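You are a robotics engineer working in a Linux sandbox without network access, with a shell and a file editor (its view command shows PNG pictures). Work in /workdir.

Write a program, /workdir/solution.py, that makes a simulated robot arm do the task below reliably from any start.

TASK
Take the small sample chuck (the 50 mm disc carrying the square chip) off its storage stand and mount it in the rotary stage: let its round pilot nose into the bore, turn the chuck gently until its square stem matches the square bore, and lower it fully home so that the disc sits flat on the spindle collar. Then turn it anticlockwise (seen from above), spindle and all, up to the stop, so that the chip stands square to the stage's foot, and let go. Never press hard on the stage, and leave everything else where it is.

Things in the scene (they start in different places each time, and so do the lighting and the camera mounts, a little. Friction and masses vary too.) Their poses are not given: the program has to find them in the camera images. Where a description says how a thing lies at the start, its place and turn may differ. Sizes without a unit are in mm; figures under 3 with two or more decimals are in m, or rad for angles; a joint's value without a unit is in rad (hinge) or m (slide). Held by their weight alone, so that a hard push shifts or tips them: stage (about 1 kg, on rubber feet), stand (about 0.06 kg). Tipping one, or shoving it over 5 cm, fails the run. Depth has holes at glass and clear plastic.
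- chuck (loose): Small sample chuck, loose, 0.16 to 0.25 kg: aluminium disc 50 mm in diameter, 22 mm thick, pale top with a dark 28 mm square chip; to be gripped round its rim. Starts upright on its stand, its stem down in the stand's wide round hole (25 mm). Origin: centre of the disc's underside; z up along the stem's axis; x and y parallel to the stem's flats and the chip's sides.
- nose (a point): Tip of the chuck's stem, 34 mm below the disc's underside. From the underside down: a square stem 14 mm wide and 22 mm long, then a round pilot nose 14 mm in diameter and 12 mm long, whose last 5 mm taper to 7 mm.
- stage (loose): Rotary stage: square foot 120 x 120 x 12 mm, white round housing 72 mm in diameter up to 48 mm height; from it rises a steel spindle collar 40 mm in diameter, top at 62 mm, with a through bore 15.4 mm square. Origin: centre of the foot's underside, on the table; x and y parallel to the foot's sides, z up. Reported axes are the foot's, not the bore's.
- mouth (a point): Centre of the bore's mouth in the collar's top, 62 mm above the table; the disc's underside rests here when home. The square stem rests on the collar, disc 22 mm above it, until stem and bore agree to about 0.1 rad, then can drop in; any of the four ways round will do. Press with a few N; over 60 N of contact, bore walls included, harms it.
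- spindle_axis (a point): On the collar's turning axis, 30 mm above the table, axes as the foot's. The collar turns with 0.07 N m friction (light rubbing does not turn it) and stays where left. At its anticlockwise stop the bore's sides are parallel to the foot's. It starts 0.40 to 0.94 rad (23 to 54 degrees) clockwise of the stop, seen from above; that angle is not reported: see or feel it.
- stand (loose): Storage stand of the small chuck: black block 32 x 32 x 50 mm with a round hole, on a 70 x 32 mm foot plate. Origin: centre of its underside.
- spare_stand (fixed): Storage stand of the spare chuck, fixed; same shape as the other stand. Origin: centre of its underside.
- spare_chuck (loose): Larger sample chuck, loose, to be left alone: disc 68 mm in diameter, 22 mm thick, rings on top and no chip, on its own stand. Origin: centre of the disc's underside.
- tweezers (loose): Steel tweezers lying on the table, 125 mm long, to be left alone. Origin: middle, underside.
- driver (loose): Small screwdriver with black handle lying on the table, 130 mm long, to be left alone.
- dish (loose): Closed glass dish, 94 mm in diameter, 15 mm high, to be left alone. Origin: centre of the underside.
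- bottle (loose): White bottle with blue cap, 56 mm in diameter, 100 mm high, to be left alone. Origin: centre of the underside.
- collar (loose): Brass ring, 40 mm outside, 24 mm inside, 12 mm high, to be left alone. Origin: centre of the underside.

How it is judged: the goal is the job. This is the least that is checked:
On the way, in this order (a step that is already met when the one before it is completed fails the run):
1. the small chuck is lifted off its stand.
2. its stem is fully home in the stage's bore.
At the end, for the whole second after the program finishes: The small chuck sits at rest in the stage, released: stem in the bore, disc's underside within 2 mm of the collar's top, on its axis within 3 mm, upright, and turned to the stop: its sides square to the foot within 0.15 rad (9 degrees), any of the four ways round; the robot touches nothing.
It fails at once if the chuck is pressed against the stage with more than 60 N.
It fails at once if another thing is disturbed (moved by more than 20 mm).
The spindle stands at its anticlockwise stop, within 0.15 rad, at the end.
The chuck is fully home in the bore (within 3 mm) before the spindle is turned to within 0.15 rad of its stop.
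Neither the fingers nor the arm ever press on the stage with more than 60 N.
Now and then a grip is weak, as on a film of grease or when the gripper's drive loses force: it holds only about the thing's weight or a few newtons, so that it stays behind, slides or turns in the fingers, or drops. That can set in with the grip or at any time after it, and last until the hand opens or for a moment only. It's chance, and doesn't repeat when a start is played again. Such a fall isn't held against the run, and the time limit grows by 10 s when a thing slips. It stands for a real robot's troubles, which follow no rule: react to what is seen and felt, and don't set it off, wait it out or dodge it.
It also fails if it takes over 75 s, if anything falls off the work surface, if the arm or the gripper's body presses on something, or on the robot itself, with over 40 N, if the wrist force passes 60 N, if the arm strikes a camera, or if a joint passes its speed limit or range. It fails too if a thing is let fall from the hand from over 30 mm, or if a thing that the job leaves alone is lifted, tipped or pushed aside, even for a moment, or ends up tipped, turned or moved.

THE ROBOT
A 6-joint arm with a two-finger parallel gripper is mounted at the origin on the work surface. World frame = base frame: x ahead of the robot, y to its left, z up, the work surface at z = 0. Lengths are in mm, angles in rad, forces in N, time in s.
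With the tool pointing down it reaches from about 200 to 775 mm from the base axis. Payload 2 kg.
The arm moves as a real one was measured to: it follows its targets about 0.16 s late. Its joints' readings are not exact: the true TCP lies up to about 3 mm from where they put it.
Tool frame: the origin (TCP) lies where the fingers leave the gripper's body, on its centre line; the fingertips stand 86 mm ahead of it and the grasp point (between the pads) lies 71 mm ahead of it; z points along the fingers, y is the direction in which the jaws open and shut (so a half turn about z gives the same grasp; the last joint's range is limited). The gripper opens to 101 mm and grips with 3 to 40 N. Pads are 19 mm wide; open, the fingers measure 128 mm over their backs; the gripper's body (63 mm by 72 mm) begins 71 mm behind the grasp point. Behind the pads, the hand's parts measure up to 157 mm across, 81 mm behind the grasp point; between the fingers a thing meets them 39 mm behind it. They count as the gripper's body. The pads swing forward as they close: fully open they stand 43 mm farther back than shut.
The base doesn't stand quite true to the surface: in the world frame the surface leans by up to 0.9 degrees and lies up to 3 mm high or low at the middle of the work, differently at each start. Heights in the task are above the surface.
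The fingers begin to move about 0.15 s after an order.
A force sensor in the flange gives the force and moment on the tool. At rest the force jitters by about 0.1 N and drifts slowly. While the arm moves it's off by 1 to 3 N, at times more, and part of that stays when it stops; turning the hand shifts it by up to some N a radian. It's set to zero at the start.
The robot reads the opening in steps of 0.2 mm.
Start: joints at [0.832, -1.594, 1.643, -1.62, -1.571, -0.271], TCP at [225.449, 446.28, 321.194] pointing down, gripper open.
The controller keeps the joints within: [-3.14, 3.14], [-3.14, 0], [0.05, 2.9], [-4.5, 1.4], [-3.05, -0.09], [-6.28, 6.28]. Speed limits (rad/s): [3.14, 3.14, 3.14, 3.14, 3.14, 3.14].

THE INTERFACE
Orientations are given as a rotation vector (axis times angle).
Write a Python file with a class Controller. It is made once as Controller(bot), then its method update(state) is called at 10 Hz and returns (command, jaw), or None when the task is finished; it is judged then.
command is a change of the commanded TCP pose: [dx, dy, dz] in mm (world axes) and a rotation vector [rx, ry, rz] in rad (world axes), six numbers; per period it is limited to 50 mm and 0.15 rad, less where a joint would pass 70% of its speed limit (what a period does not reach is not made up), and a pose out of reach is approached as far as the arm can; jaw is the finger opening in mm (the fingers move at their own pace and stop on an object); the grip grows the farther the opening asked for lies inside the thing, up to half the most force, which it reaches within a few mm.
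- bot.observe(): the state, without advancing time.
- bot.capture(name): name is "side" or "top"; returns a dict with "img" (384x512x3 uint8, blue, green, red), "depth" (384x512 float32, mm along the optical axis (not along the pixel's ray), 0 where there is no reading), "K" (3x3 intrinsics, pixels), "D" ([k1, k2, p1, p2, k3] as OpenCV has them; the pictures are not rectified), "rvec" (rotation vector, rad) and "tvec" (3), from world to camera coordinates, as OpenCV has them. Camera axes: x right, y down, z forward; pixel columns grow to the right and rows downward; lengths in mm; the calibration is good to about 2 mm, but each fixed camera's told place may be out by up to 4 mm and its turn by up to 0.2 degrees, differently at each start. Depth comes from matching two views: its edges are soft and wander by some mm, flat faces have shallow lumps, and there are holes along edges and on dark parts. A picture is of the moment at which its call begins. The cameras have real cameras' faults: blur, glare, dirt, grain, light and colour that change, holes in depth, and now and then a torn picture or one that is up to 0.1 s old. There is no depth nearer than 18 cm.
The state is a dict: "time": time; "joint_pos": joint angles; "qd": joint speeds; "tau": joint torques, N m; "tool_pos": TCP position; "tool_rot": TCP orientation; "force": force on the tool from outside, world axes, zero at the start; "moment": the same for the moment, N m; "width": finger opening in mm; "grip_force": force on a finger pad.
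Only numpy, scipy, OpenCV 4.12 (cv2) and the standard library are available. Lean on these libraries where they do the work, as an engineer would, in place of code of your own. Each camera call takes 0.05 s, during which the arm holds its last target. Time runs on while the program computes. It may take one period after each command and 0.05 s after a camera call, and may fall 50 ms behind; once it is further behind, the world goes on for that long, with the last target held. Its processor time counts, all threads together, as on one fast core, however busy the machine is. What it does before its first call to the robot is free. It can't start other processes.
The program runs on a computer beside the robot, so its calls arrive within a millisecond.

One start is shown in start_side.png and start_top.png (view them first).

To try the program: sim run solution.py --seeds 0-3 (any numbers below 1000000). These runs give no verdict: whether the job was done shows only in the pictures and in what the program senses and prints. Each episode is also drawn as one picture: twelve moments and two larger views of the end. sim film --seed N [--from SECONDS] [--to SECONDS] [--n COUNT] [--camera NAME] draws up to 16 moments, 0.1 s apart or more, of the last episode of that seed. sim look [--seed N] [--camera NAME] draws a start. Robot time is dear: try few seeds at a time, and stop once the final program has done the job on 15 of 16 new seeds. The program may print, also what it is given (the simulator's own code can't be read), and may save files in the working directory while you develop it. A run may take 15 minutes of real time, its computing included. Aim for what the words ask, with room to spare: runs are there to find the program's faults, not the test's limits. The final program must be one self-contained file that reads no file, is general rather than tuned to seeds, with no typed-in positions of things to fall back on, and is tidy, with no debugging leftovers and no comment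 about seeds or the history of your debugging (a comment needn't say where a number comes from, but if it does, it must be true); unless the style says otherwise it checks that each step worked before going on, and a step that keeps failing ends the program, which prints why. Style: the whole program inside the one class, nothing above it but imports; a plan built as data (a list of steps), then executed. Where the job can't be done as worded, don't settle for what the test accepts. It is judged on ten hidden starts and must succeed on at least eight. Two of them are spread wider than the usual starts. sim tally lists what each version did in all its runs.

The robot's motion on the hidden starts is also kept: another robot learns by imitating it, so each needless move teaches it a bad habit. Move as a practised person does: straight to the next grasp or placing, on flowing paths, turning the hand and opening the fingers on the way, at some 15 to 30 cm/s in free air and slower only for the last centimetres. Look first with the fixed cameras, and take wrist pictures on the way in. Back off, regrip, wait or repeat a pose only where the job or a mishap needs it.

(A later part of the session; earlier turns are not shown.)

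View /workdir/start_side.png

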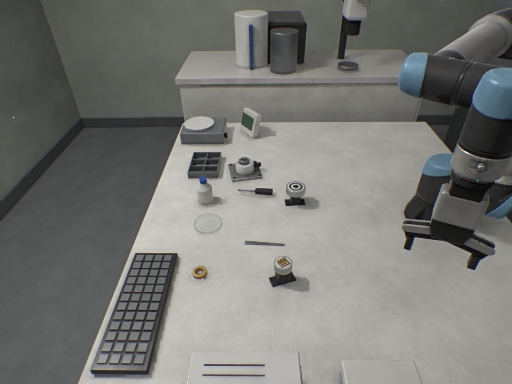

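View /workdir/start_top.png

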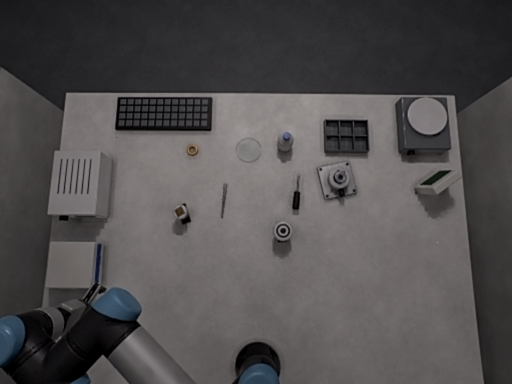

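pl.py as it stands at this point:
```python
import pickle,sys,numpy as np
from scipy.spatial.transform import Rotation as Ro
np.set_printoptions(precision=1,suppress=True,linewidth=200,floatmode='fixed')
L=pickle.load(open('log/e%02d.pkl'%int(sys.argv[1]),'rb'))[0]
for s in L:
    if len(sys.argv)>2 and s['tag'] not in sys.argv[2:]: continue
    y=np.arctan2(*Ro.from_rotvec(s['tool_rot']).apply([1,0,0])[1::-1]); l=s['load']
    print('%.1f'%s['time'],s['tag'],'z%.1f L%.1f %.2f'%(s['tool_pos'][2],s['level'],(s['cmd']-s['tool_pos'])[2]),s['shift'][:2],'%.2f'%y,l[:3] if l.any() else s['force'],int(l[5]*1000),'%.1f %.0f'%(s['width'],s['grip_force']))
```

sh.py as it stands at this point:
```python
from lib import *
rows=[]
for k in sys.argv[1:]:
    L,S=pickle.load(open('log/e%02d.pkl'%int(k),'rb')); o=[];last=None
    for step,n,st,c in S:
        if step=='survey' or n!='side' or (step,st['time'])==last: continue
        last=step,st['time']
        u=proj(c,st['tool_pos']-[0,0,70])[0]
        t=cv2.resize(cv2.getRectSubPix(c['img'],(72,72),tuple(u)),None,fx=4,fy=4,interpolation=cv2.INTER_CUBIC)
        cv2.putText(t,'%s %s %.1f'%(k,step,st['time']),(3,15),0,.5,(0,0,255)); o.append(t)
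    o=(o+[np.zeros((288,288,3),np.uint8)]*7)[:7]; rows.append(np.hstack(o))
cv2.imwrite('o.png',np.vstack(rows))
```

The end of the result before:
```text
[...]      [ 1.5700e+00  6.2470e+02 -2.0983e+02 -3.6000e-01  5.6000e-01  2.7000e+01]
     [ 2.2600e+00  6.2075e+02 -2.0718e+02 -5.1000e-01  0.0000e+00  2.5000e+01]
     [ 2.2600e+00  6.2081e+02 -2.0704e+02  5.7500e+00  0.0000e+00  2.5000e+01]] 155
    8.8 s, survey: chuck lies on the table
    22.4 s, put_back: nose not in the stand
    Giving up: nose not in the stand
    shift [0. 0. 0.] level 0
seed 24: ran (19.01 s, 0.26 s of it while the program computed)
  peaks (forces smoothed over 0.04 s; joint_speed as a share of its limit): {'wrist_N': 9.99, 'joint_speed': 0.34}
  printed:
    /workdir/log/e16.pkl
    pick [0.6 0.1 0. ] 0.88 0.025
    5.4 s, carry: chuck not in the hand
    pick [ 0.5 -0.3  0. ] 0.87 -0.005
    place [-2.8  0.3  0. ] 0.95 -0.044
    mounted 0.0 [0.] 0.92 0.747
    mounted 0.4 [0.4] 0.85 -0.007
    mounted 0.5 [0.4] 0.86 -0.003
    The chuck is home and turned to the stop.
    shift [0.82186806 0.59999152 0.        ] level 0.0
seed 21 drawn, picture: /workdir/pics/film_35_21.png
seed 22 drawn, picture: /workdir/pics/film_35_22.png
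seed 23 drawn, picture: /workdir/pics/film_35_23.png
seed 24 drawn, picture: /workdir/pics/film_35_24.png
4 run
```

```bash
cd /workdir; python3 pl.py 19 pick_up | tail -14; python3 pl.py 17 pick_up put_back | tail -120 | cut -c1-110; python3 pl.py 16 carry open | head -14; sim film --seed 21 --from 8.3 --to 10.9 --n 6 --camera side; sim film --seed 23 --from 10 --to 20 --n 12
```

View /workdir/pics/film_35_21.png

View /workdir/pics/film_35_23.png

View /workdir/pics/film_35_22.png

```text
10.5 pick_up z246.9 L0.0 -9.35 [0.0 0.0] 2.13 [-5.3  8.0  2.9] 0 74.1 0
10.6 pick_up z240.1 L0.0 -8.88 [0.0 0.0] 2.22 [-5.2  5.9  1.6] 0 74.1 0
10.7 pick_up z233.4 L0.0 -8.34 [0.0 0.0] 2.31 [-7.0  7.1  0.5] 0 74.1 0
10.8 pick_up z226.5 L0.0 -7.61 [0.0 0.0] 2.40 [-8.7  7.7  1.4] 0 74.1 0
10.9 pick_up z219.4 L0.0 -8.46 [0.0 0.0] 2.49 [-8.3  5.7  1.5] 0 74.1 0
11.0 pick_up z210.8 L0.0 -13.14 [0.0 0.0] 2.57 [-7.8  5.6  1.5] 0 74.1 0
11.1 pick_up z198.5 L0.0 -19.59 [0.0 0.0] 2.63 [-9.3  5.4  1.9] 0 74.1 0
11.2 pick_up z181.6 L0.0 -26.96 [0.0 0.0] 2.66 [-8.4  4.9  2.8] 0 74.1 0
11.3 pick_up z160.2 L0.0 -29.85 [0.0 0.0] 2.68 [-9.6  5.9  4.4] 0 74.1 0
11.4 pick_up z137.5 L0.0 -24.48 [0.0 0.0] 2.69 [-10.3   7.6   0.8] 0 74.1 0
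11.5 pick_up z118.0 L0.0 -15.40 [0.0 0.0] 2.69 [-7.7  7.1  1.1] 0 74.1 0
11.6 pick_up z104.4 L0.0 -5.33 [0.0 0.0] 2.69 [-9.4  4.3  2.2] 0 74.1 0
11.7 pick_up z97.2 L0.0 1.85 [0.0 0.0] 2.69 [-9.3  5.7  1.5] 0 74.1 0
11.8 pick_up z94.7 L0.0 4.41 [0.0 0.0] 2.69 [-9.4  5.5  1.7] 0 68.9 0
11.9 pick_up z94.0 L0.0 5.12 [0.0 0.0] 2.69 [-9.5  5.9  2.7] 0 56.4 0
12.0 pick_up z93.9 L0.0 5.19 [0.0 0.0] 2.69 [-9.9  5.9  5.0] 0 49.3 21
12.1 pick_up z93.9 L0.0 5.18 [0.0 0.0] 2.69 [-9.8  6.1  5.3] 0 49.3 21
12.2 put_back z94.1 L0.0 8.35 [0.0 0.0] 2.69 [-10.0   5.8   1.5] 0 49.3 21
12.3 put_back z96.2 L0.0 16.33 [0.0 0.0] 2.69 [-10.6   6.1  -1.1] 0 49.3 21
12.4 put_back z103.5 L0.0 25.87 [0.0 0.0] 2.69 [-10.2   6.1  -1.7] 0 49.3 21
12.5 put_back z117.1 L0.0 35.86 [0.0 0.0] 2.69 [-9.6  5.3 -0.7] 0 49.3 21
12.6 put_back z137.0 L0.0 42.58 [0.0 0.0] 2.69 [-9.1  5.9 -1.4] 0 49.3 21
12.7 put_back z160.8 L0.0 39.59 [0.0 0.0] 2.69 [-9.1  4.4 -0.1] 0 49.3 21
12.8 put_back z183.0 L0.0 31.48 [0.0 0.0] 2.69 [-9.1  4.8  1.5] 0 49.3 21
12.9 put_back z200.3 L0.0 21.53 [0.0 0.0] 2.69 [-8.6  4.9  0.0] 0 49.3 21
13.0 put_back z211.8 L0.0 11.18 [0.0 0.0] 2.69 [-9.3  5.3 -0.2] 0 49.3 21
13.1 put_back z217.7 L0.0 5.27 [0.0 0.0] 2.69 [-9.4  6.5 -1.9] 0 49.3 21
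13.2 put_back z220.5 L0.0 2.48 [0.0 0.0] 2.69 [-9.9  6.2 -0.7] 0 49.3 21
13.3 put_back z221.9 L0.0 1.08 [0.0 0.0] 2.69 [-9.8  5.2 -1.8] 0 49.3 21
13.4 put_back z222.6 L0.0 0.36 [0.0 0.0] 2.69 [-10.0   5.9  -0.4] 0 49.3 21
13.5 put_back z222.9 L0.0 0.07 [0.0 0.0] 2.69 [-9.3  6.2 -2.5] 0 49.3 21
13.6 put_back z222.8 L0.0 0.18 [0.0 0.0] 2.69 [-8.9  5.1 -1.9] 0 49.3 21
13.7 put_back z222.4 L0.0 0.57 [0.0 0.0] 2.69 [-9.1  5.4 -3.7] 0 49.3 21
13.8 put_back z221.6 L0.0 1.32 [0.0 0.0] 2.69 [-8.7  5.3 -3.6] 0 49.3 21
13.9 put_back z220.6 L0.0 2.37 [0.0 0.0] 2.69 [-7.8  4.3 -3.0] 0 49.3 21
14.0 put_back z219.2 L0.0 3.73 [0.0 0.0] 2.69 [-8.8  5.9 -4.0] 0 49.3 21
14.1 put_back z217.6 L0.0 5.40 [0.0 0.0] 2.69 [-8.8  7.1 -4.7] 0 49.3 21
14.2 put_back z215.6 L0.0 7.35 [0.0 0.0] 2.69 [-9.3  6.4 -4.7] 0 49.3 21
14.3 put_back z213.6 L0.0 9.37 [0.0 0.0] 2.69 [-9.2  5.1 -5.5] 0 49.3 21
14.4 put_back z211.9 L0.0 11.05 [0.0 0.0] 2.69 [-9.1  5.4 -5.5] 0 49.3 21
14.5 put_back z210.7 L0.0 12.25 [0.0 0.0] 2.69 [-8.3  5.8 -5.4] 0 49.3 21
14.6 put_back z210.1 L0.0 12.43 [0.0 0.0] 2.69 [-8.2  6.0 -5.2] 0 49.3 21
14.7 put_back z209.3 L0.0 7.68 [0.0 0.0] 2.69 [-8.4  5.3 -4.3] 0 49.3 21
14.8 put_back z205.4 L0.0 -0.35 [0.0 0.0] 2.69 [-9.1  5.1 -5.4] 0 49.3 21
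14.9 put_back z196.5 L0.0 -6.75 [0.0 0.0] 2.69 [-7.6  4.6 -3.9] 0 49.3 21
15.0 put_back z183.9 L0.0 -3.81 [0.0 0.0] 2.69 [-8.6  4.6 -5.6] 0 49.3 21
15.1 put_back z173.1 L0.0 3.85 [0.0 0.0] 2.69 [-8.5  4.7 -5.6] 0 49.3 21
15.2 put_back z167.0 L0.0 9.94 [0.0 0.0] 2.69 [-8.5  5.6 -5.3] 0 49.3 21
15.3 put_back z164.7 L0.0 10.79 [0.0 0.0] 2.69 [ 0.1 -0.1  0.5] -6 49.3 21
15.4 put_back z163.2 L0.0 10.75 [0.0 0.0] 2.69 [ 0.2 -0.1  0.8] -21 49.3 21
15.5 put_back z161.7 L0.0 10.76 [0.0 0.0] 2.69 [ 0.1 -0.1  1.4] -7 49.3 21
15.6 put_back z160.2 L0.0 10.76 [0.0 0.0] 2.69 [ 0.2 -0.1  1.0] -39 49.3 21
15.7 put_back z158.7 L0.0 10.76 [0.0 0.0] 2.69 [ 0.2 -0.1  0.2] -48 49.3 21
15.8 put_back z157.2 L0.0 10.76 [0.0 0.0] 2.69 [ 0.2 -0.0  0.2] -24 49.3 21
15.9 put_back z155.7 L0.0 10.76 [0.0 0.0] 2.69 [ 0.3 -0.0 -0.1] -23 49.3 21
16.0 put_back z154.2 L0.0 10.76 [0.0 0.0] 2.69 [ 0.2 -0.0  0.7] -9 49.3 21
16.1 put_back z152.7 L0.0 10.76 [0.0 0.0] 2.69 [ 0.3  0.0 -0.3] 2 49.3 21
16.2 put_back z151.2 L0.0 10.76 [0.0 0.0] 2.69 [ 0.2 -0.1 -0.1] 8 49.3 21
16.3 put_back z149.7 L0.0 10.76 [0.0 0.0] 2.69 [ 0.2 -0.1  0.0] 15 49.3 21
16.4 put_back z148.2 L0.0 10.76 [0.0 0.0] 2.69 [ 0.2 -0.1  0.2] 13 49.3 21
16.5 put_back z146.7 L0.0 10.75 [0.0 0.0] 2.69 [0.2 0.0 0.1] 12 49.3 21
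16.6 put_back z145.2 L0.0 10.73 [0.0 0.0] 2.69 [ 1.1 -0.4  2.1] 23 49.3 21
16.7 put_back z144.2 L0.0 10.23 [0.0 0.0] 2.69 [ 3.1 -1.0  6.7] 75 49.3 21
16.8 put_back z143.4 L0.0 13.46 [0.0 0.0] 2.70 [ 1.1 -0.9  0.9] -83 49.3 21
16.9 put_back z143.7 L0.0 20.55 [0.0 0.0] 2.69 [ 0.1  0.2 -0.8] 12 49.3 21
17.0 put_back z148.5 L0.0 24.36 [0.0 0.0] 2.69 [-0.0  0.0 -0.3] -41 49.3 21
17.1 put_back z155.5 L0.0 21.22 [0.0 0.0] 2.69 [ 0.3 -0.0 -0.1] -9 49.3 21
17.2 put_back z160.8 L0.0 16.14 [0.0 0.0] 2.69 [ 0.5 -0.1  0.7] -10 49.3 21
17.3 put_back z163.0 L0.0 13.92 [0.0 0.0] 2.69 [ 0.4  0.0 -0.9] -9 49.3 21
17.4 put_back z163.6 L0.0 11.87 [0.0 0.0] 2.69 [ 0.0 -0.1  0.6] -1 49.3 21
17.5 put_back z162.9 L0.0 11.09 [0.0 0.0] 2.69 [-0.2 -0.1  0.9] 20 49.3 21
17.6 put_back z161.6 L0.0 10.85 [0.0 0.0] 2.69 [-0.2 -0.1  1.2] -2 49.3 21
17.7 put_back z160.2 L0.0 10.78 [0.0 0.0] 2.69 [-0.2 -0.1  1.4] 10 49.3 21
17.8 put_back z158.7 L0.0 10.77 [0.0 0.0] 2.69 [-0.3 -0.2  1.3] -11 49.3 21
17.9 put_back z157.2 L0.0 10.77 [0.0 0.0] 2.69 [-0.2 -0.1  1.2] -23 49.3 21
18.0 put_back z155.7 L0.0 10.77 [0.0 0.0] 2.69 [-0.2 -0.1  0.8] 0 49.3 21
18.1 put_back z154.2 L0.0 10.77 [0.0 0.0] 2.69 [-0.3 -0.2  1.7] -4 49.3 21
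18.2 put_back z152.7 L0.0 10.76 [0.0 0.0] 2.69 [-0.2 -0.0  1.5] 6 49.3 21
18.3 put_back z151.2 L0.0 10.77 [0.0 0.0] 2.69 [-0.4 -0.1  0.8] -29 49.3 21
18.4 put_back z149.7 L0.0 10.77 [0.0 0.0] 2.69 [-0.3 -0.0  0.5] -2 49.3 21
18.5 put_back z148.2 L0.0 10.77 [0.0 0.0] 2.69 [-0.3 -0.1  1.1] -37 49.3 21
18.6 put_back z146.7 L0.0 10.76 [0.0 0.0] 2.69 [-0.3 -0.1  0.9] -29 49.3 21
18.7 put_back z145.3 L0.0 10.65 [0.0 0.0] 2.69 [ 1.1 -0.5  5.3] 50 49.3 21
18.8 put_back z144.8 L0.0 13.51 [0.0 0.0] 2.69 [ 2.9 -1.1  9.7] 67 49.3 21
18.9 put_back z145.5 L0.0 19.84 [0.0 0.0] 2.69 [-0.2 -0.0  0.7] -12 49.3 21
19.0 put_back z149.8 L0.0 23.63 [0.0 0.0] 2.69 [-0.0 -0.0  1.1] 35 49.3 21
19.1 put_back z156.4 L0.0 20.44 [0.0 0.0] 2.69 [ 0.1 -0.1  1.2] 33 49.3 21
19.2 put_back z161.2 L0.0 15.76 [0.0 0.0] 2.69 [-0.2 -0.2  2.1] 17 49.3 21
19.3 put_back z163.2 L0.0 13.70 [0.0 0.0] 2.69 [-0.3 -0.2  1.6] -2 49.3 21
19.4 put_back z163.6 L0.0 11.81 [0.0 0.0] 2.69 [ 0.0  0.1 -0.2] 11 49.3 21
19.5 put_back z162.9 L0.0 11.03 [0.0 0.0] 2.69 [ 0.1  0.1 -0.8] 27 49.3 21
19.6 put_back z161.6 L0.0 10.83 [0.0 0.0] 2.69 [ 0.1  0.1 -0.6] 20 49.3 21
19.7 put_back z160.2 L0.0 10.78 [0.0 0.0] 2.69 [ 0.0  0.2 -0.3] 56 49.3 21
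19.8 put_back z158.7 L0.0 10.76 [0.0 0.0] 2.69 [ 0.1  0.2 -0.9] 24 49.3 21
19.9 put_back z157.2 L0.0 10.70 [0.0 0.0] 2.69 [ 2.0 -0.6  3.7] 49 49.3 21
20.0 put_back z156.7 L0.0 9.79 [0.0 0.0] 2.70 [ 5.5 -1.0 13.4] 255 49.3 22
20.1 put_back z156.3 L0.0 12.08 [0.0 0.0] 2.70 [ 7.5 -2.0 18.0] 259 49.3 22
20.2 put_back z156.7 L0.0 16.91 [0.0 0.0] 2.70 [ 2.6 -3.3  7.2] -360 49.3 21
20.3 put_back z158.6 L0.0 18.14 [0.0 0.0] 2.69 [-0.2  0.2 -2.1] -35 49.3 21
20.4 put_back z161.7 L0.0 15.21 [0.0 0.0] 2.69 [ 0.3  0.2 -0.7] 27 49.3 21
20.5 put_back z163.3 L0.0 13.68 [0.0 0.0] 2.69 [0.2 0.2 0.2] 40 49.3 21
20.6 put_back z163.6 L0.0 11.82 [0.0 0.0] 2.69 [-0.1 -0.1  0.3] -28 49.3 21
20.7 put_back z162.9 L0.0 11.06 [0.0 0.0] 2.69 [-0.1 -0.1  0.1] -47 49.3 21
20.8 put_back z161.6 L0.0 10.84 [0.0 0.0] 2.69 [-0.2 -0.2  0.2] -56 49.3 21
20.9 put_back z160.2 L0.0 10.78 [0.0 0.0] 2.69 [-0.2 -0.2  0.3] -49 49.3 21
21.0 put_back z158.7 L0.0 10.77 [0.0 0.0] 2.69 [-0.2 -0.1  0.2] -40 49.3 21
21.1 put_back z157.2 L0.0 10.75 [0.0 0.0] 2.69 [ 0.4 -0.4  1.1] -16 49.3 21
21.2 put_back z156.2 L0.0 10.24 [0.0 0.0] 2.69 [ 3.0 -1.0  7.2] 56 49.3 21
21.3 put_back z154.6 L0.0 13.94 [0.0 0.0] 2.69 [-0.3 -0.1 -0.4] -42 49.3 21
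21.4 put_back z155.3 L0.0 18.81 [0.0 0.0] 2.69 [-0.3  0.1 -0.0] 30 49.3 21
21.5 put_back z158.8 L0.0 18.12 [0.0 0.0] 2.69 [-0.1  0.2 -0.3] 0 49.3 21
21.6 put_back z162.0 L0.0 14.95 [0.0 0.0] 2.69 [ 0.0 -0.3 -1.4] -61 49.3 21
21.7 put_back z163.4 L0.0 13.57 [0.0 0.0] 2.69 [-0.1 -0.3 -0.8] -53 49.3 21
21.8 put_back z163.7 L0.0 11.79 [0.0 0.0] 2.69 [0.0 0.1 0.1] -2 49.3 21
21.9 put_back z162.9 L0.0 11.07 [0.0 0.0] 2.69 [-0.0  0.2  0.2] 28 49.3 21
22.0 put_back z161.6 L0.0 10.85 [0.0 0.0] 2.69 [ 0.0  0.3 -0.1] -2 49.3 21
22.1 put_back z160.2 L0.0 10.78 [0.0 0.0] 2.69 [0.0 0.2 0.5] 30 49.3 21
22.2 put_back z158.7 L0.0 10.75 [0.0 0.0] 2.69 [-0.1  0.2  0.8] 5 49.3 21
22.3 put_back z157.3 L0.0 10.64 [0.0 0.0] 2.69 [ 1.8 -0.5  4.3] 54 49.3 21
22.4 put_back z156.7 L0.0 9.78 [0.0 0.0] 2.70 [ 4.5 -1.4 13.1] 69 49.3 22
5.0 carry z126.3 L0.0 3.04 [0.0 0.0] 1.92 [-0.4 -2.5 -0.6] 0 49.8 6
5.1 carry z128.7 L0.0 10.74 [0.0 0.0] 1.92 [ 0.0 -2.0 -1.3] 0 49.8 5
5.2 carry z136.1 L0.0 20.19 [0.0 0.0] 1.92 [-0.5 -2.0 -1.1] 0 49.6 5
5.3 carry z149.4 L0.0 27.02 [0.0 0.0] 1.92 [ 0.2 -2.2 -1.1] 0 47.2 0
5.4 carry z166.5 L0.0 23.83 [0.0 0.0] 1.91 [ 0.4 -3.2 -0.6] 0 42.0 0
5.5 open z181.3 L0.0 9.03 [0.0 0.0] 1.91 [-0.1 -0.9  0.1] 0 42.0 0
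5.6 open z187.9 L0.0 2.51 [0.0 0.0] 1.90 [-0.5 -2.3 -0.2] 0 47.0 0
5.7 open z189.7 L0.0 0.67 [0.0 0.0] 1.90 [-0.2 -2.7 -0.4] 0 59.7 0
7.2 carry z126.5 L0.0 2.90 [0.0 0.0] 1.92 [ 0.5 -3.6 -2.6] 0 49.3 20
7.3 carry z128.6 L0.0 10.85 [0.0 0.0] 1.92 [-0.1 -2.4 -2.8] 0 49.3 20
7.4 carry z135.9 L0.0 20.33 [0.0 0.0] 1.92 [ 0.5 -1.7 -4.0] 0 49.3 20
7.5 carry z149.2 L0.0 27.15 [0.0 0.0] 1.92 [-0.0 -3.6 -3.1] 0 49.3 20
7.6 carry z166.4 L0.0 23.99 [0.0 0.0] 1.91 [ 0.3 -4.3 -0.9] 0 49.3 20
7.7 carry z181.7 L0.0 15.99 [0.0 0.0] 1.90 [-0.6 -3.6 -0.0] 0 49.3 20
picture: /workdir/pics/part_0_21.png
picture: /workdir/pics/part_1_23.png
Traceback (most recent call last):
  File "/workdir/pl.py", line 4, in <module>
    L=pickle.load(open('log/e%02d.pkl'%int(sys.argv[1]),'rb'))[0]
      ~~~~~~~~~~~^^^^^^^^^^^^^^^^^^^^^^^^^^^^^^^^^^^^^^^^^^^^^
EOFError: Ran out of input
```

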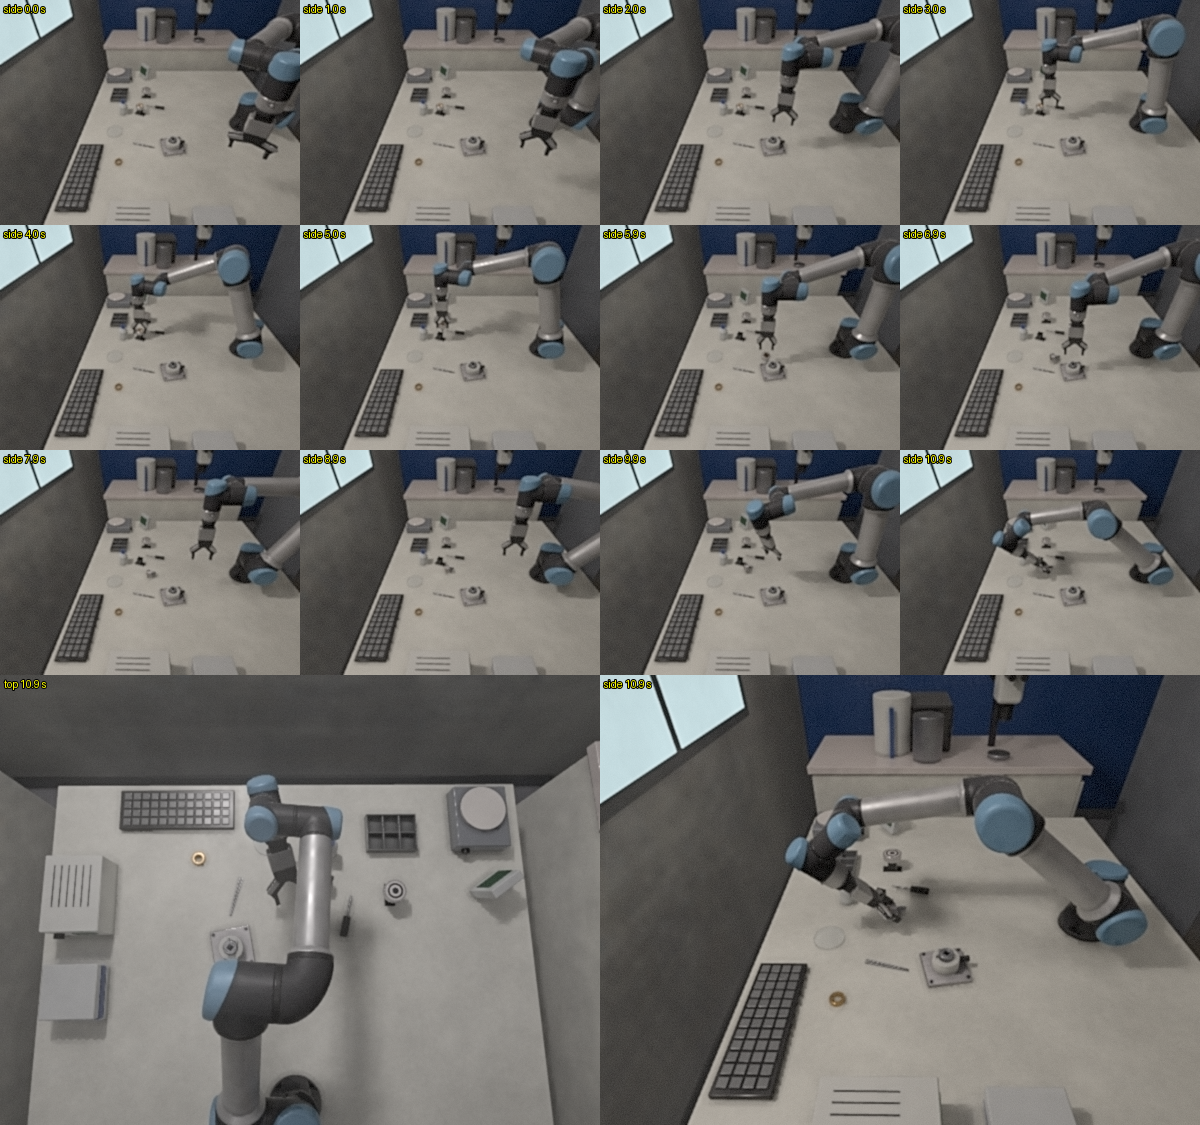

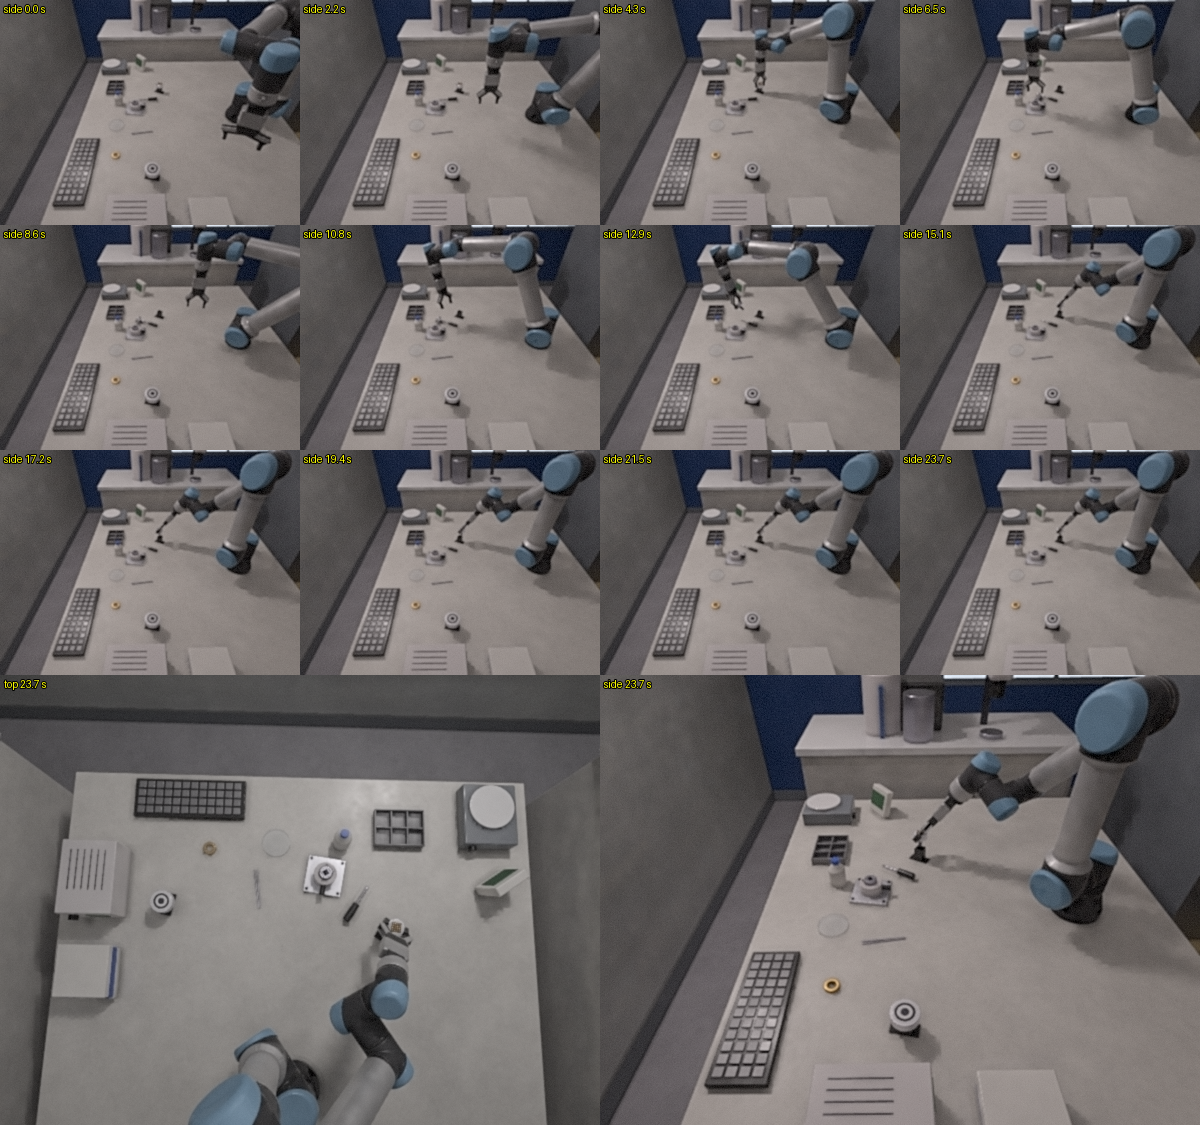

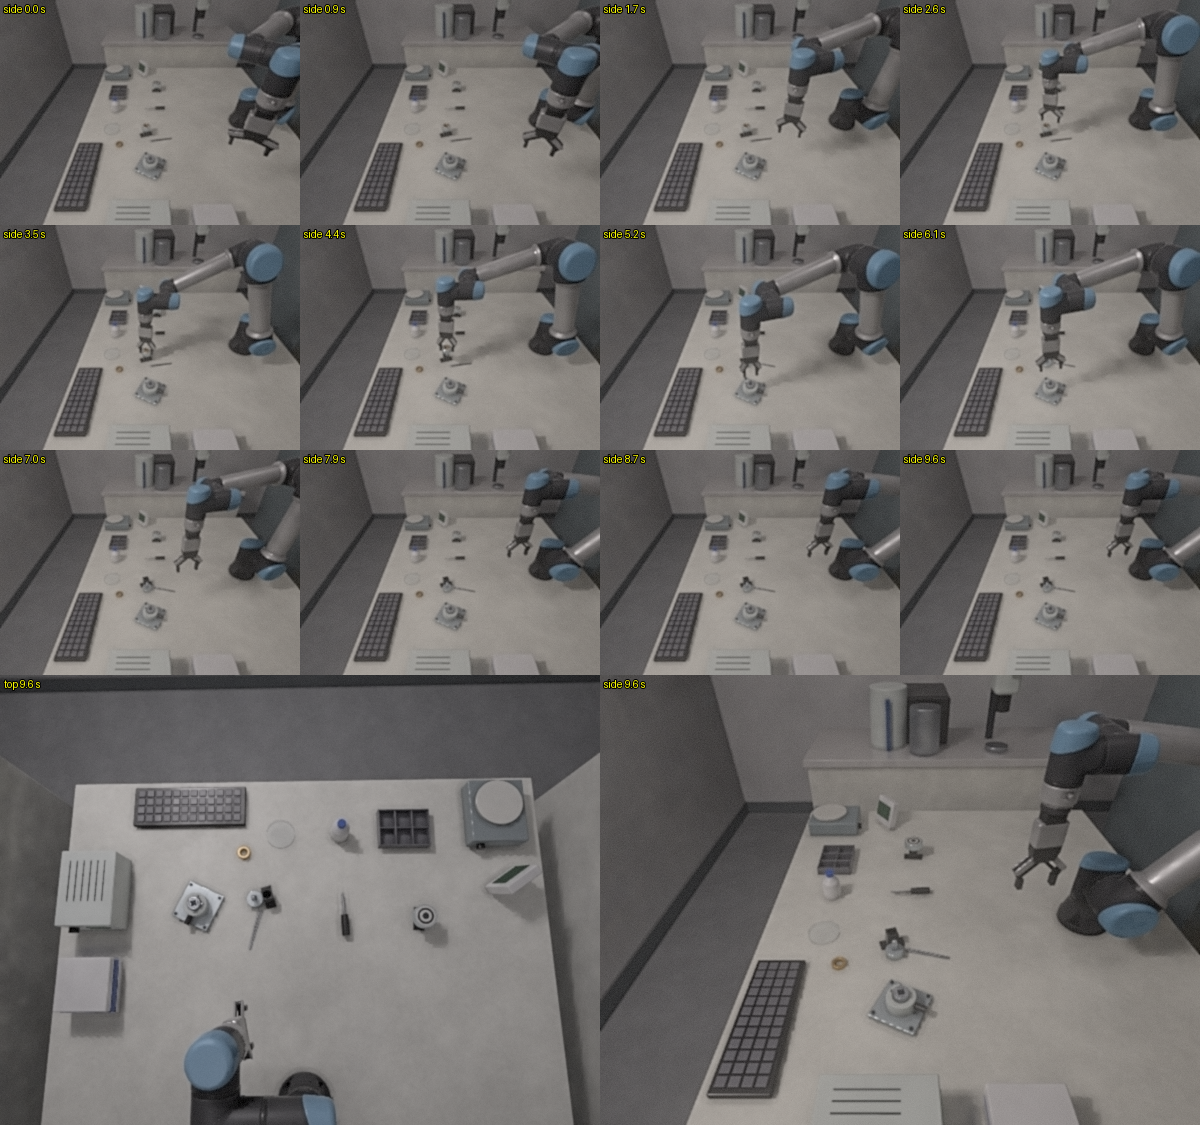

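```bash
cd /workdir; sim film --seed 21 --from 6.9 --to 10.9 --n 12 --camera top; python3 sh.py 17 10 13 16 8; ls pics | grep part
```

View /workdir/pics/part_2_21.png

View /workdir/o.png

```text
picture: /workdir/pics/part_2_21.png
part_0_21.png
part_1_23.png
part_2_21.png
```

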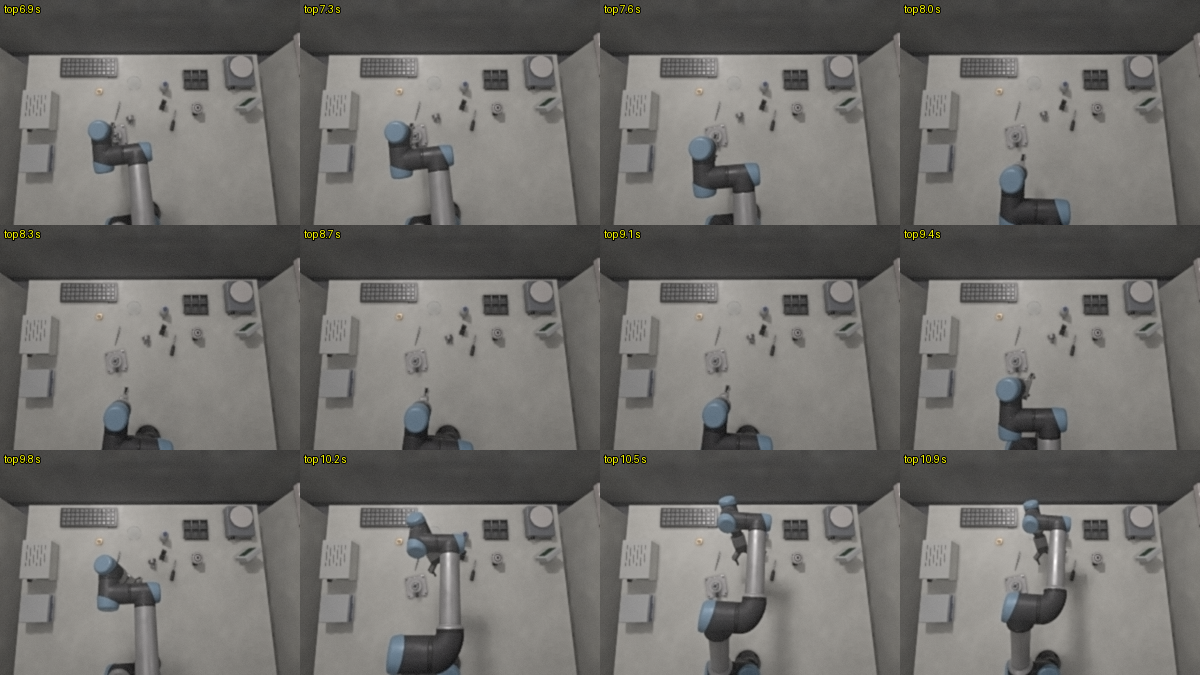

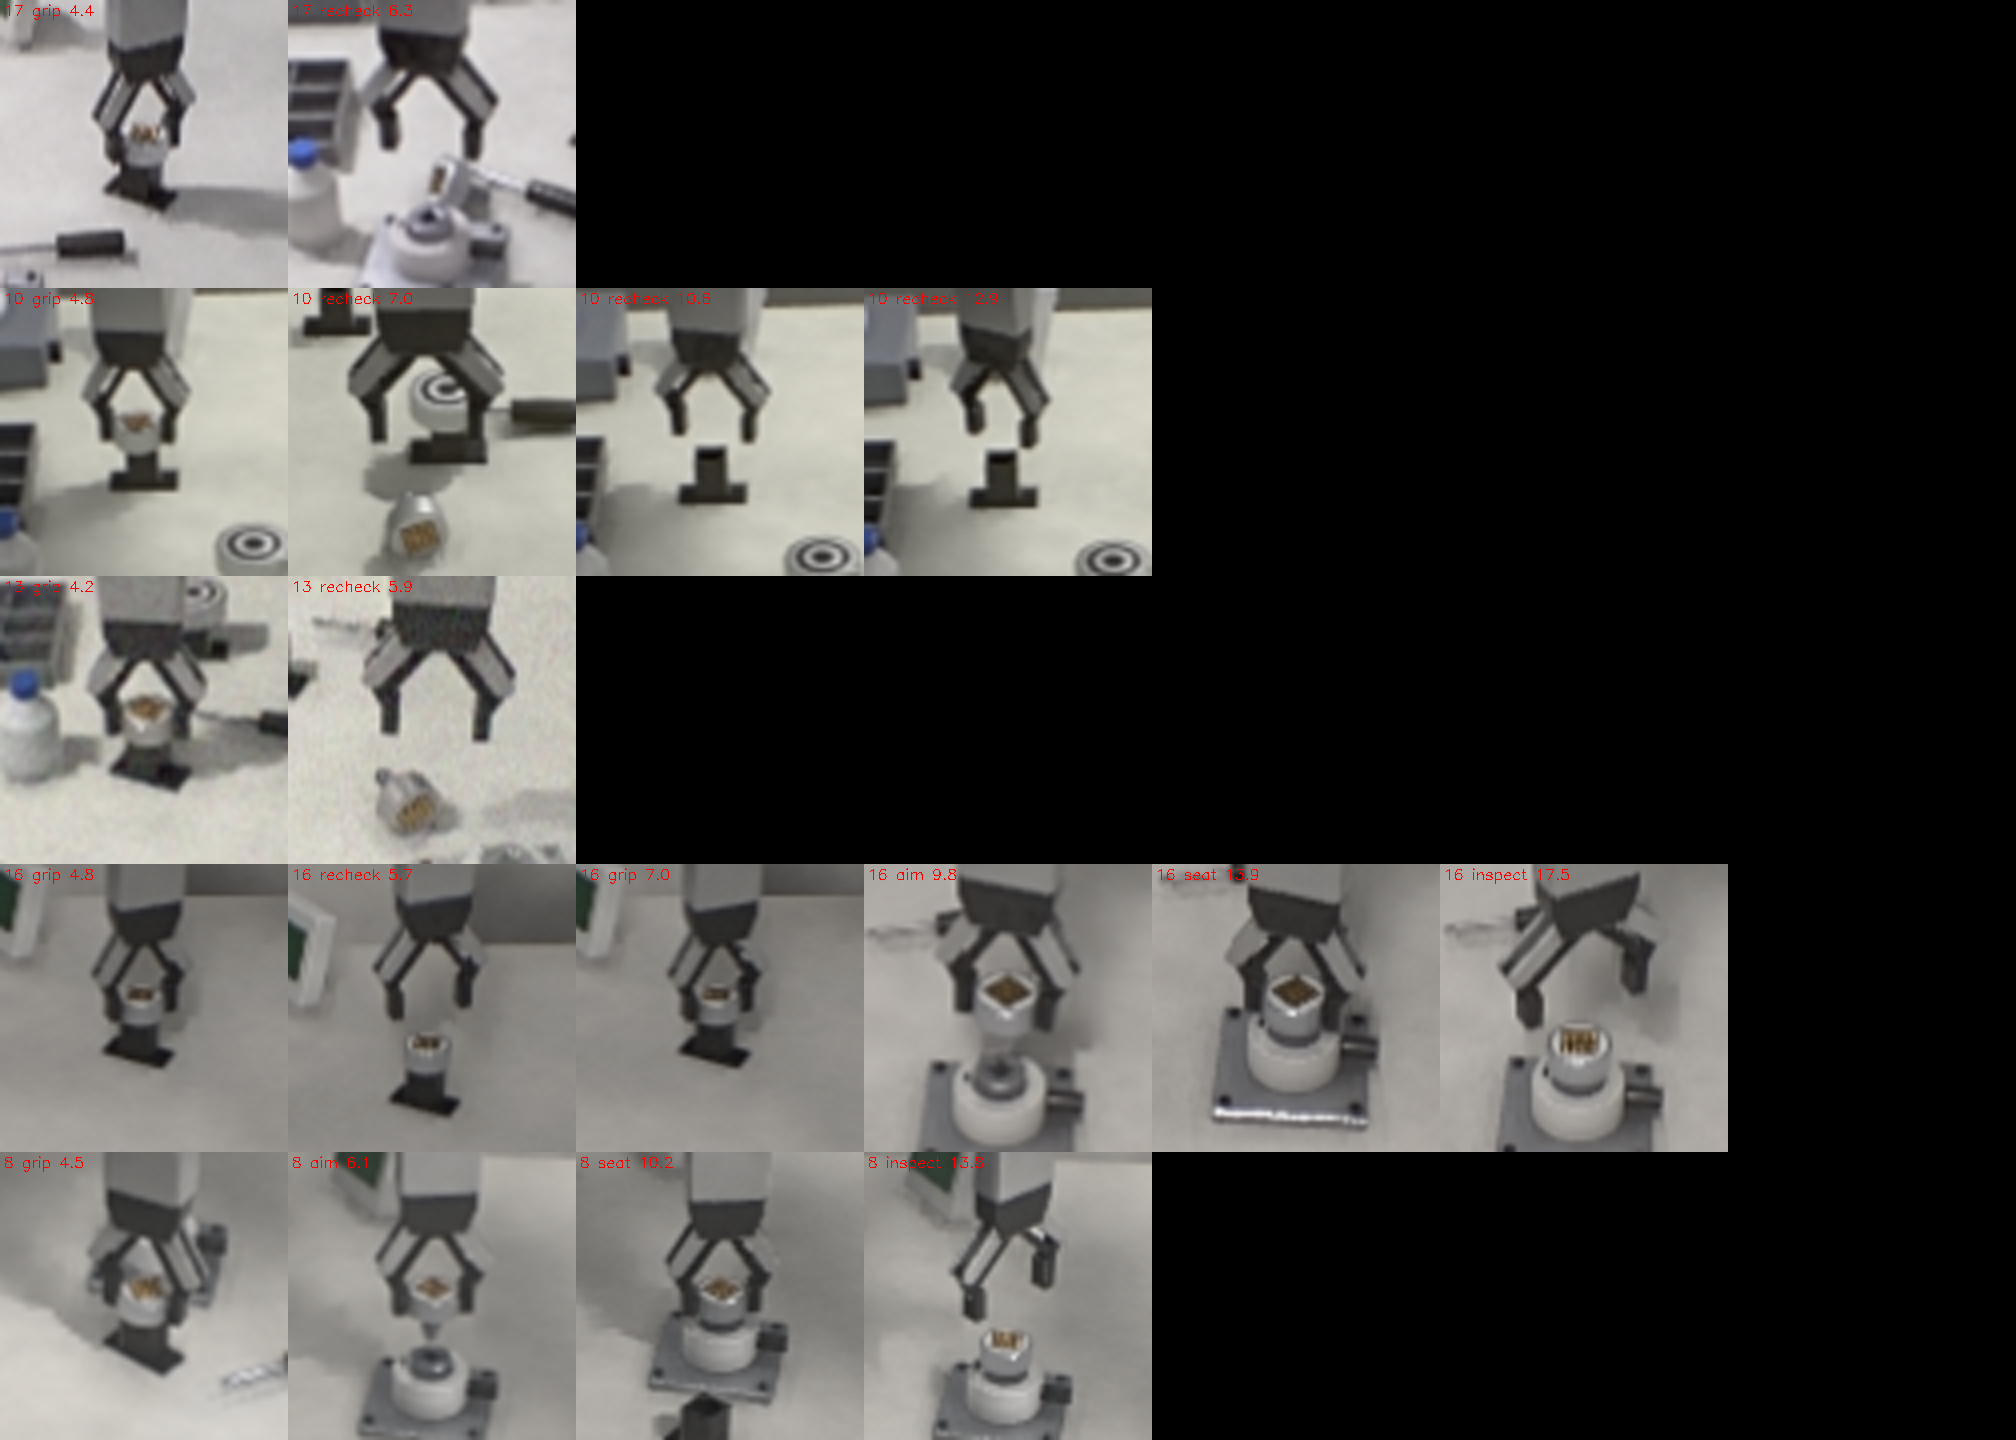

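```bash
cd /workdir; cat > off3.py <<'E'
import pickle,time,numpy as np,solution,cv2
np.set_printoptions(precision=2,suppress=True,linewidth=200)
class B:
    def __init__(s,L,S): s.L=L; s.S={n:[c for a,m,st,c in S if a=='survey' and m==n] for n in('top','side')}
    def observe(s): return s.L[0]
    def capture(s,n): return s.S[n].pop(0)
o=[]
for k in [*range(2,19)]:
    L,S=pickle.load(open('log/e%02d.pkl'%k,'rb'))
    b=B(L,S); F=list(b.S['side'][:3]); c=solution.Controller(b); c.survey()
    g=[p for n,w,p,_ in c.sightings if (n,w)==('side','chip')][0]
    st,im=[(st,im) for a,n,st,im in S if a=='grip'][0]; row=[]; r=[]
    for f in F+[im]:
        b.S['side'].insert(0,f); v=c.look('side',1); p,y,m=c.find_chip(v,g,10); r.append(np.r_[(p-g)[:2],m])
        row.append(cv2.resize(c.overhead(v,v['img'],g,35),None,fx=3,fy=3))
    from scipy.spatial.transform import Rotation as R
    print(k,c.chip[:2],'yaw %.2f'%c.heading(R.from_rotvec(st['tool_rot'])),*r,st['force'])
    if k in(17,10,12,9,15,13,8): o.append(np.vstack([row[0],row[-1]]))
cv2.imwrite('o.png',np.hstack(o).clip(0,255).astype(np.uint8))
E
python3 off3.py | grep -v bore
```

View /workdir/o.png

```text
2 [559.51  -3.71] yaw 1.59 [-0.03 -0.02  0.94] [-0.   -0.01  0.94] [-0.02 -0.04  0.94] [-0.39 -0.02  0.93] [-2.38 -1.94  5.17]
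3 [582.53  84.75] yaw 1.89 [-0.   -0.    0.92] [0.02 0.05 0.93] [0.01 0.05 0.92] [-0.07  0.61  0.88] [-3.74  1.43  4.63]
4 [ 492.41 -171.27] yaw 1.64 [-0.02 -0.24  0.93] [-0.09  0.05  0.93] [-0.09 -0.32  0.93] [-0.23 -0.46  0.85] [ 1.56 -0.31  4.87]
5 [632.34 -39.01] yaw 1.38 [-0.    0.04  0.82] [-0.01  0.15  0.82] [-0.04  0.15  0.83] [0.14 0.25 0.85] [-2.77  0.29  3.71]
6 [ 503.63 -298.07] yaw 1.04 [-0.   -0.02  0.92] [0.   0.02 0.92] [-0.01  0.01  0.92] [ 0.61 -0.09  0.89] [-0.47  1.62  4.52]
7 [501.54 -56.18] yaw 1.80 [ 0.06 -0.04  0.9 ] [0.07 0.   0.9 ] [ 0.06 -0.02  0.9 ] [5.34 1.54 0.91] [-2.15  4.12  4.71]
8 [562.45 -65.8 ] yaw 1.13 [ 0.01 -0.07  0.88] [0.   0.05 0.88] [-0.02  0.04  0.89] [-1.47 -1.55  0.81] [-0.94  0.12  4.5 ]
9 [ 405.83 -151.92] yaw 1.47 [0.08 0.03 0.92] [ 0.17 -0.38  0.91] [0.17 0.02 0.91] [-0.53  2.47  0.86] [-0.2   0.11  7.25]
10 [ 627.22 -326.21] yaw 1.43 [0.01 0.03 0.92] [-0.04  0.06  0.91] [-0.03 -0.    0.92] [2.31 4.56 0.84] [-3.29 -0.57  3.85]
11 [584.59 105.1 ] yaw 1.29 [ 0.01 -0.01  0.89] [0.   0.03 0.89] [0.   0.01 0.89] [-1.82 -0.59  0.82] [-1.31  0.06  5.86]
12 [ 471.63 -275.63] yaw 2.09 [0.04 0.08 0.94] [-0.01  0.02  0.94] [ 0.04 -0.01  0.94] [-0.92  4.43  0.78] [-6.29  7.6   6.25]
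13 [ 636.4  -104.51] yaw 1.49 [0.03 0.08 0.85] [-0.14  0.04  0.82] [-0.04  0.01  0.82] [ 1.55 -2.71  0.83] [-0.44  1.36  4.63]
14 [ 474.42 -371.64] yaw 1.97 [0.07 0.11 0.92] [0.06 0.19 0.92] [0.06 0.07 0.92] [ 1.   -0.3   0.82] [-1.63 -1.93  3.82]
15 [ 497.6  -105.18] yaw 1.60 [ 0.   -0.06  0.87] [0.02 0.34 0.89] [0.01 0.23 0.88] [-1.73  3.    0.81] [-2.53  0.86  7.42]
16 [ 474.42 -371.64] yaw 1.92 [0.07 0.11 0.92] [0.06 0.19 0.92] [0.06 0.07 0.92] [ 0.58 -0.26  0.91] [-1.7  -1.93  3.82]
17 [ 471.63 -275.63] yaw 2.04 [0.04 0.08 0.94] [-0.01  0.02  0.94] [ 0.04 -0.01  0.94] [-1.17  5.55  0.77] [-5.84  7.01  6.14]
18 [584.59 105.1 ] yaw 1.34 [ 0.01 -0.01  0.89] [0.   0.03 0.89] [0.   0.01 0.89] [-1.79 -0.76  0.84] [-1.57 -0.45  6.33]
```

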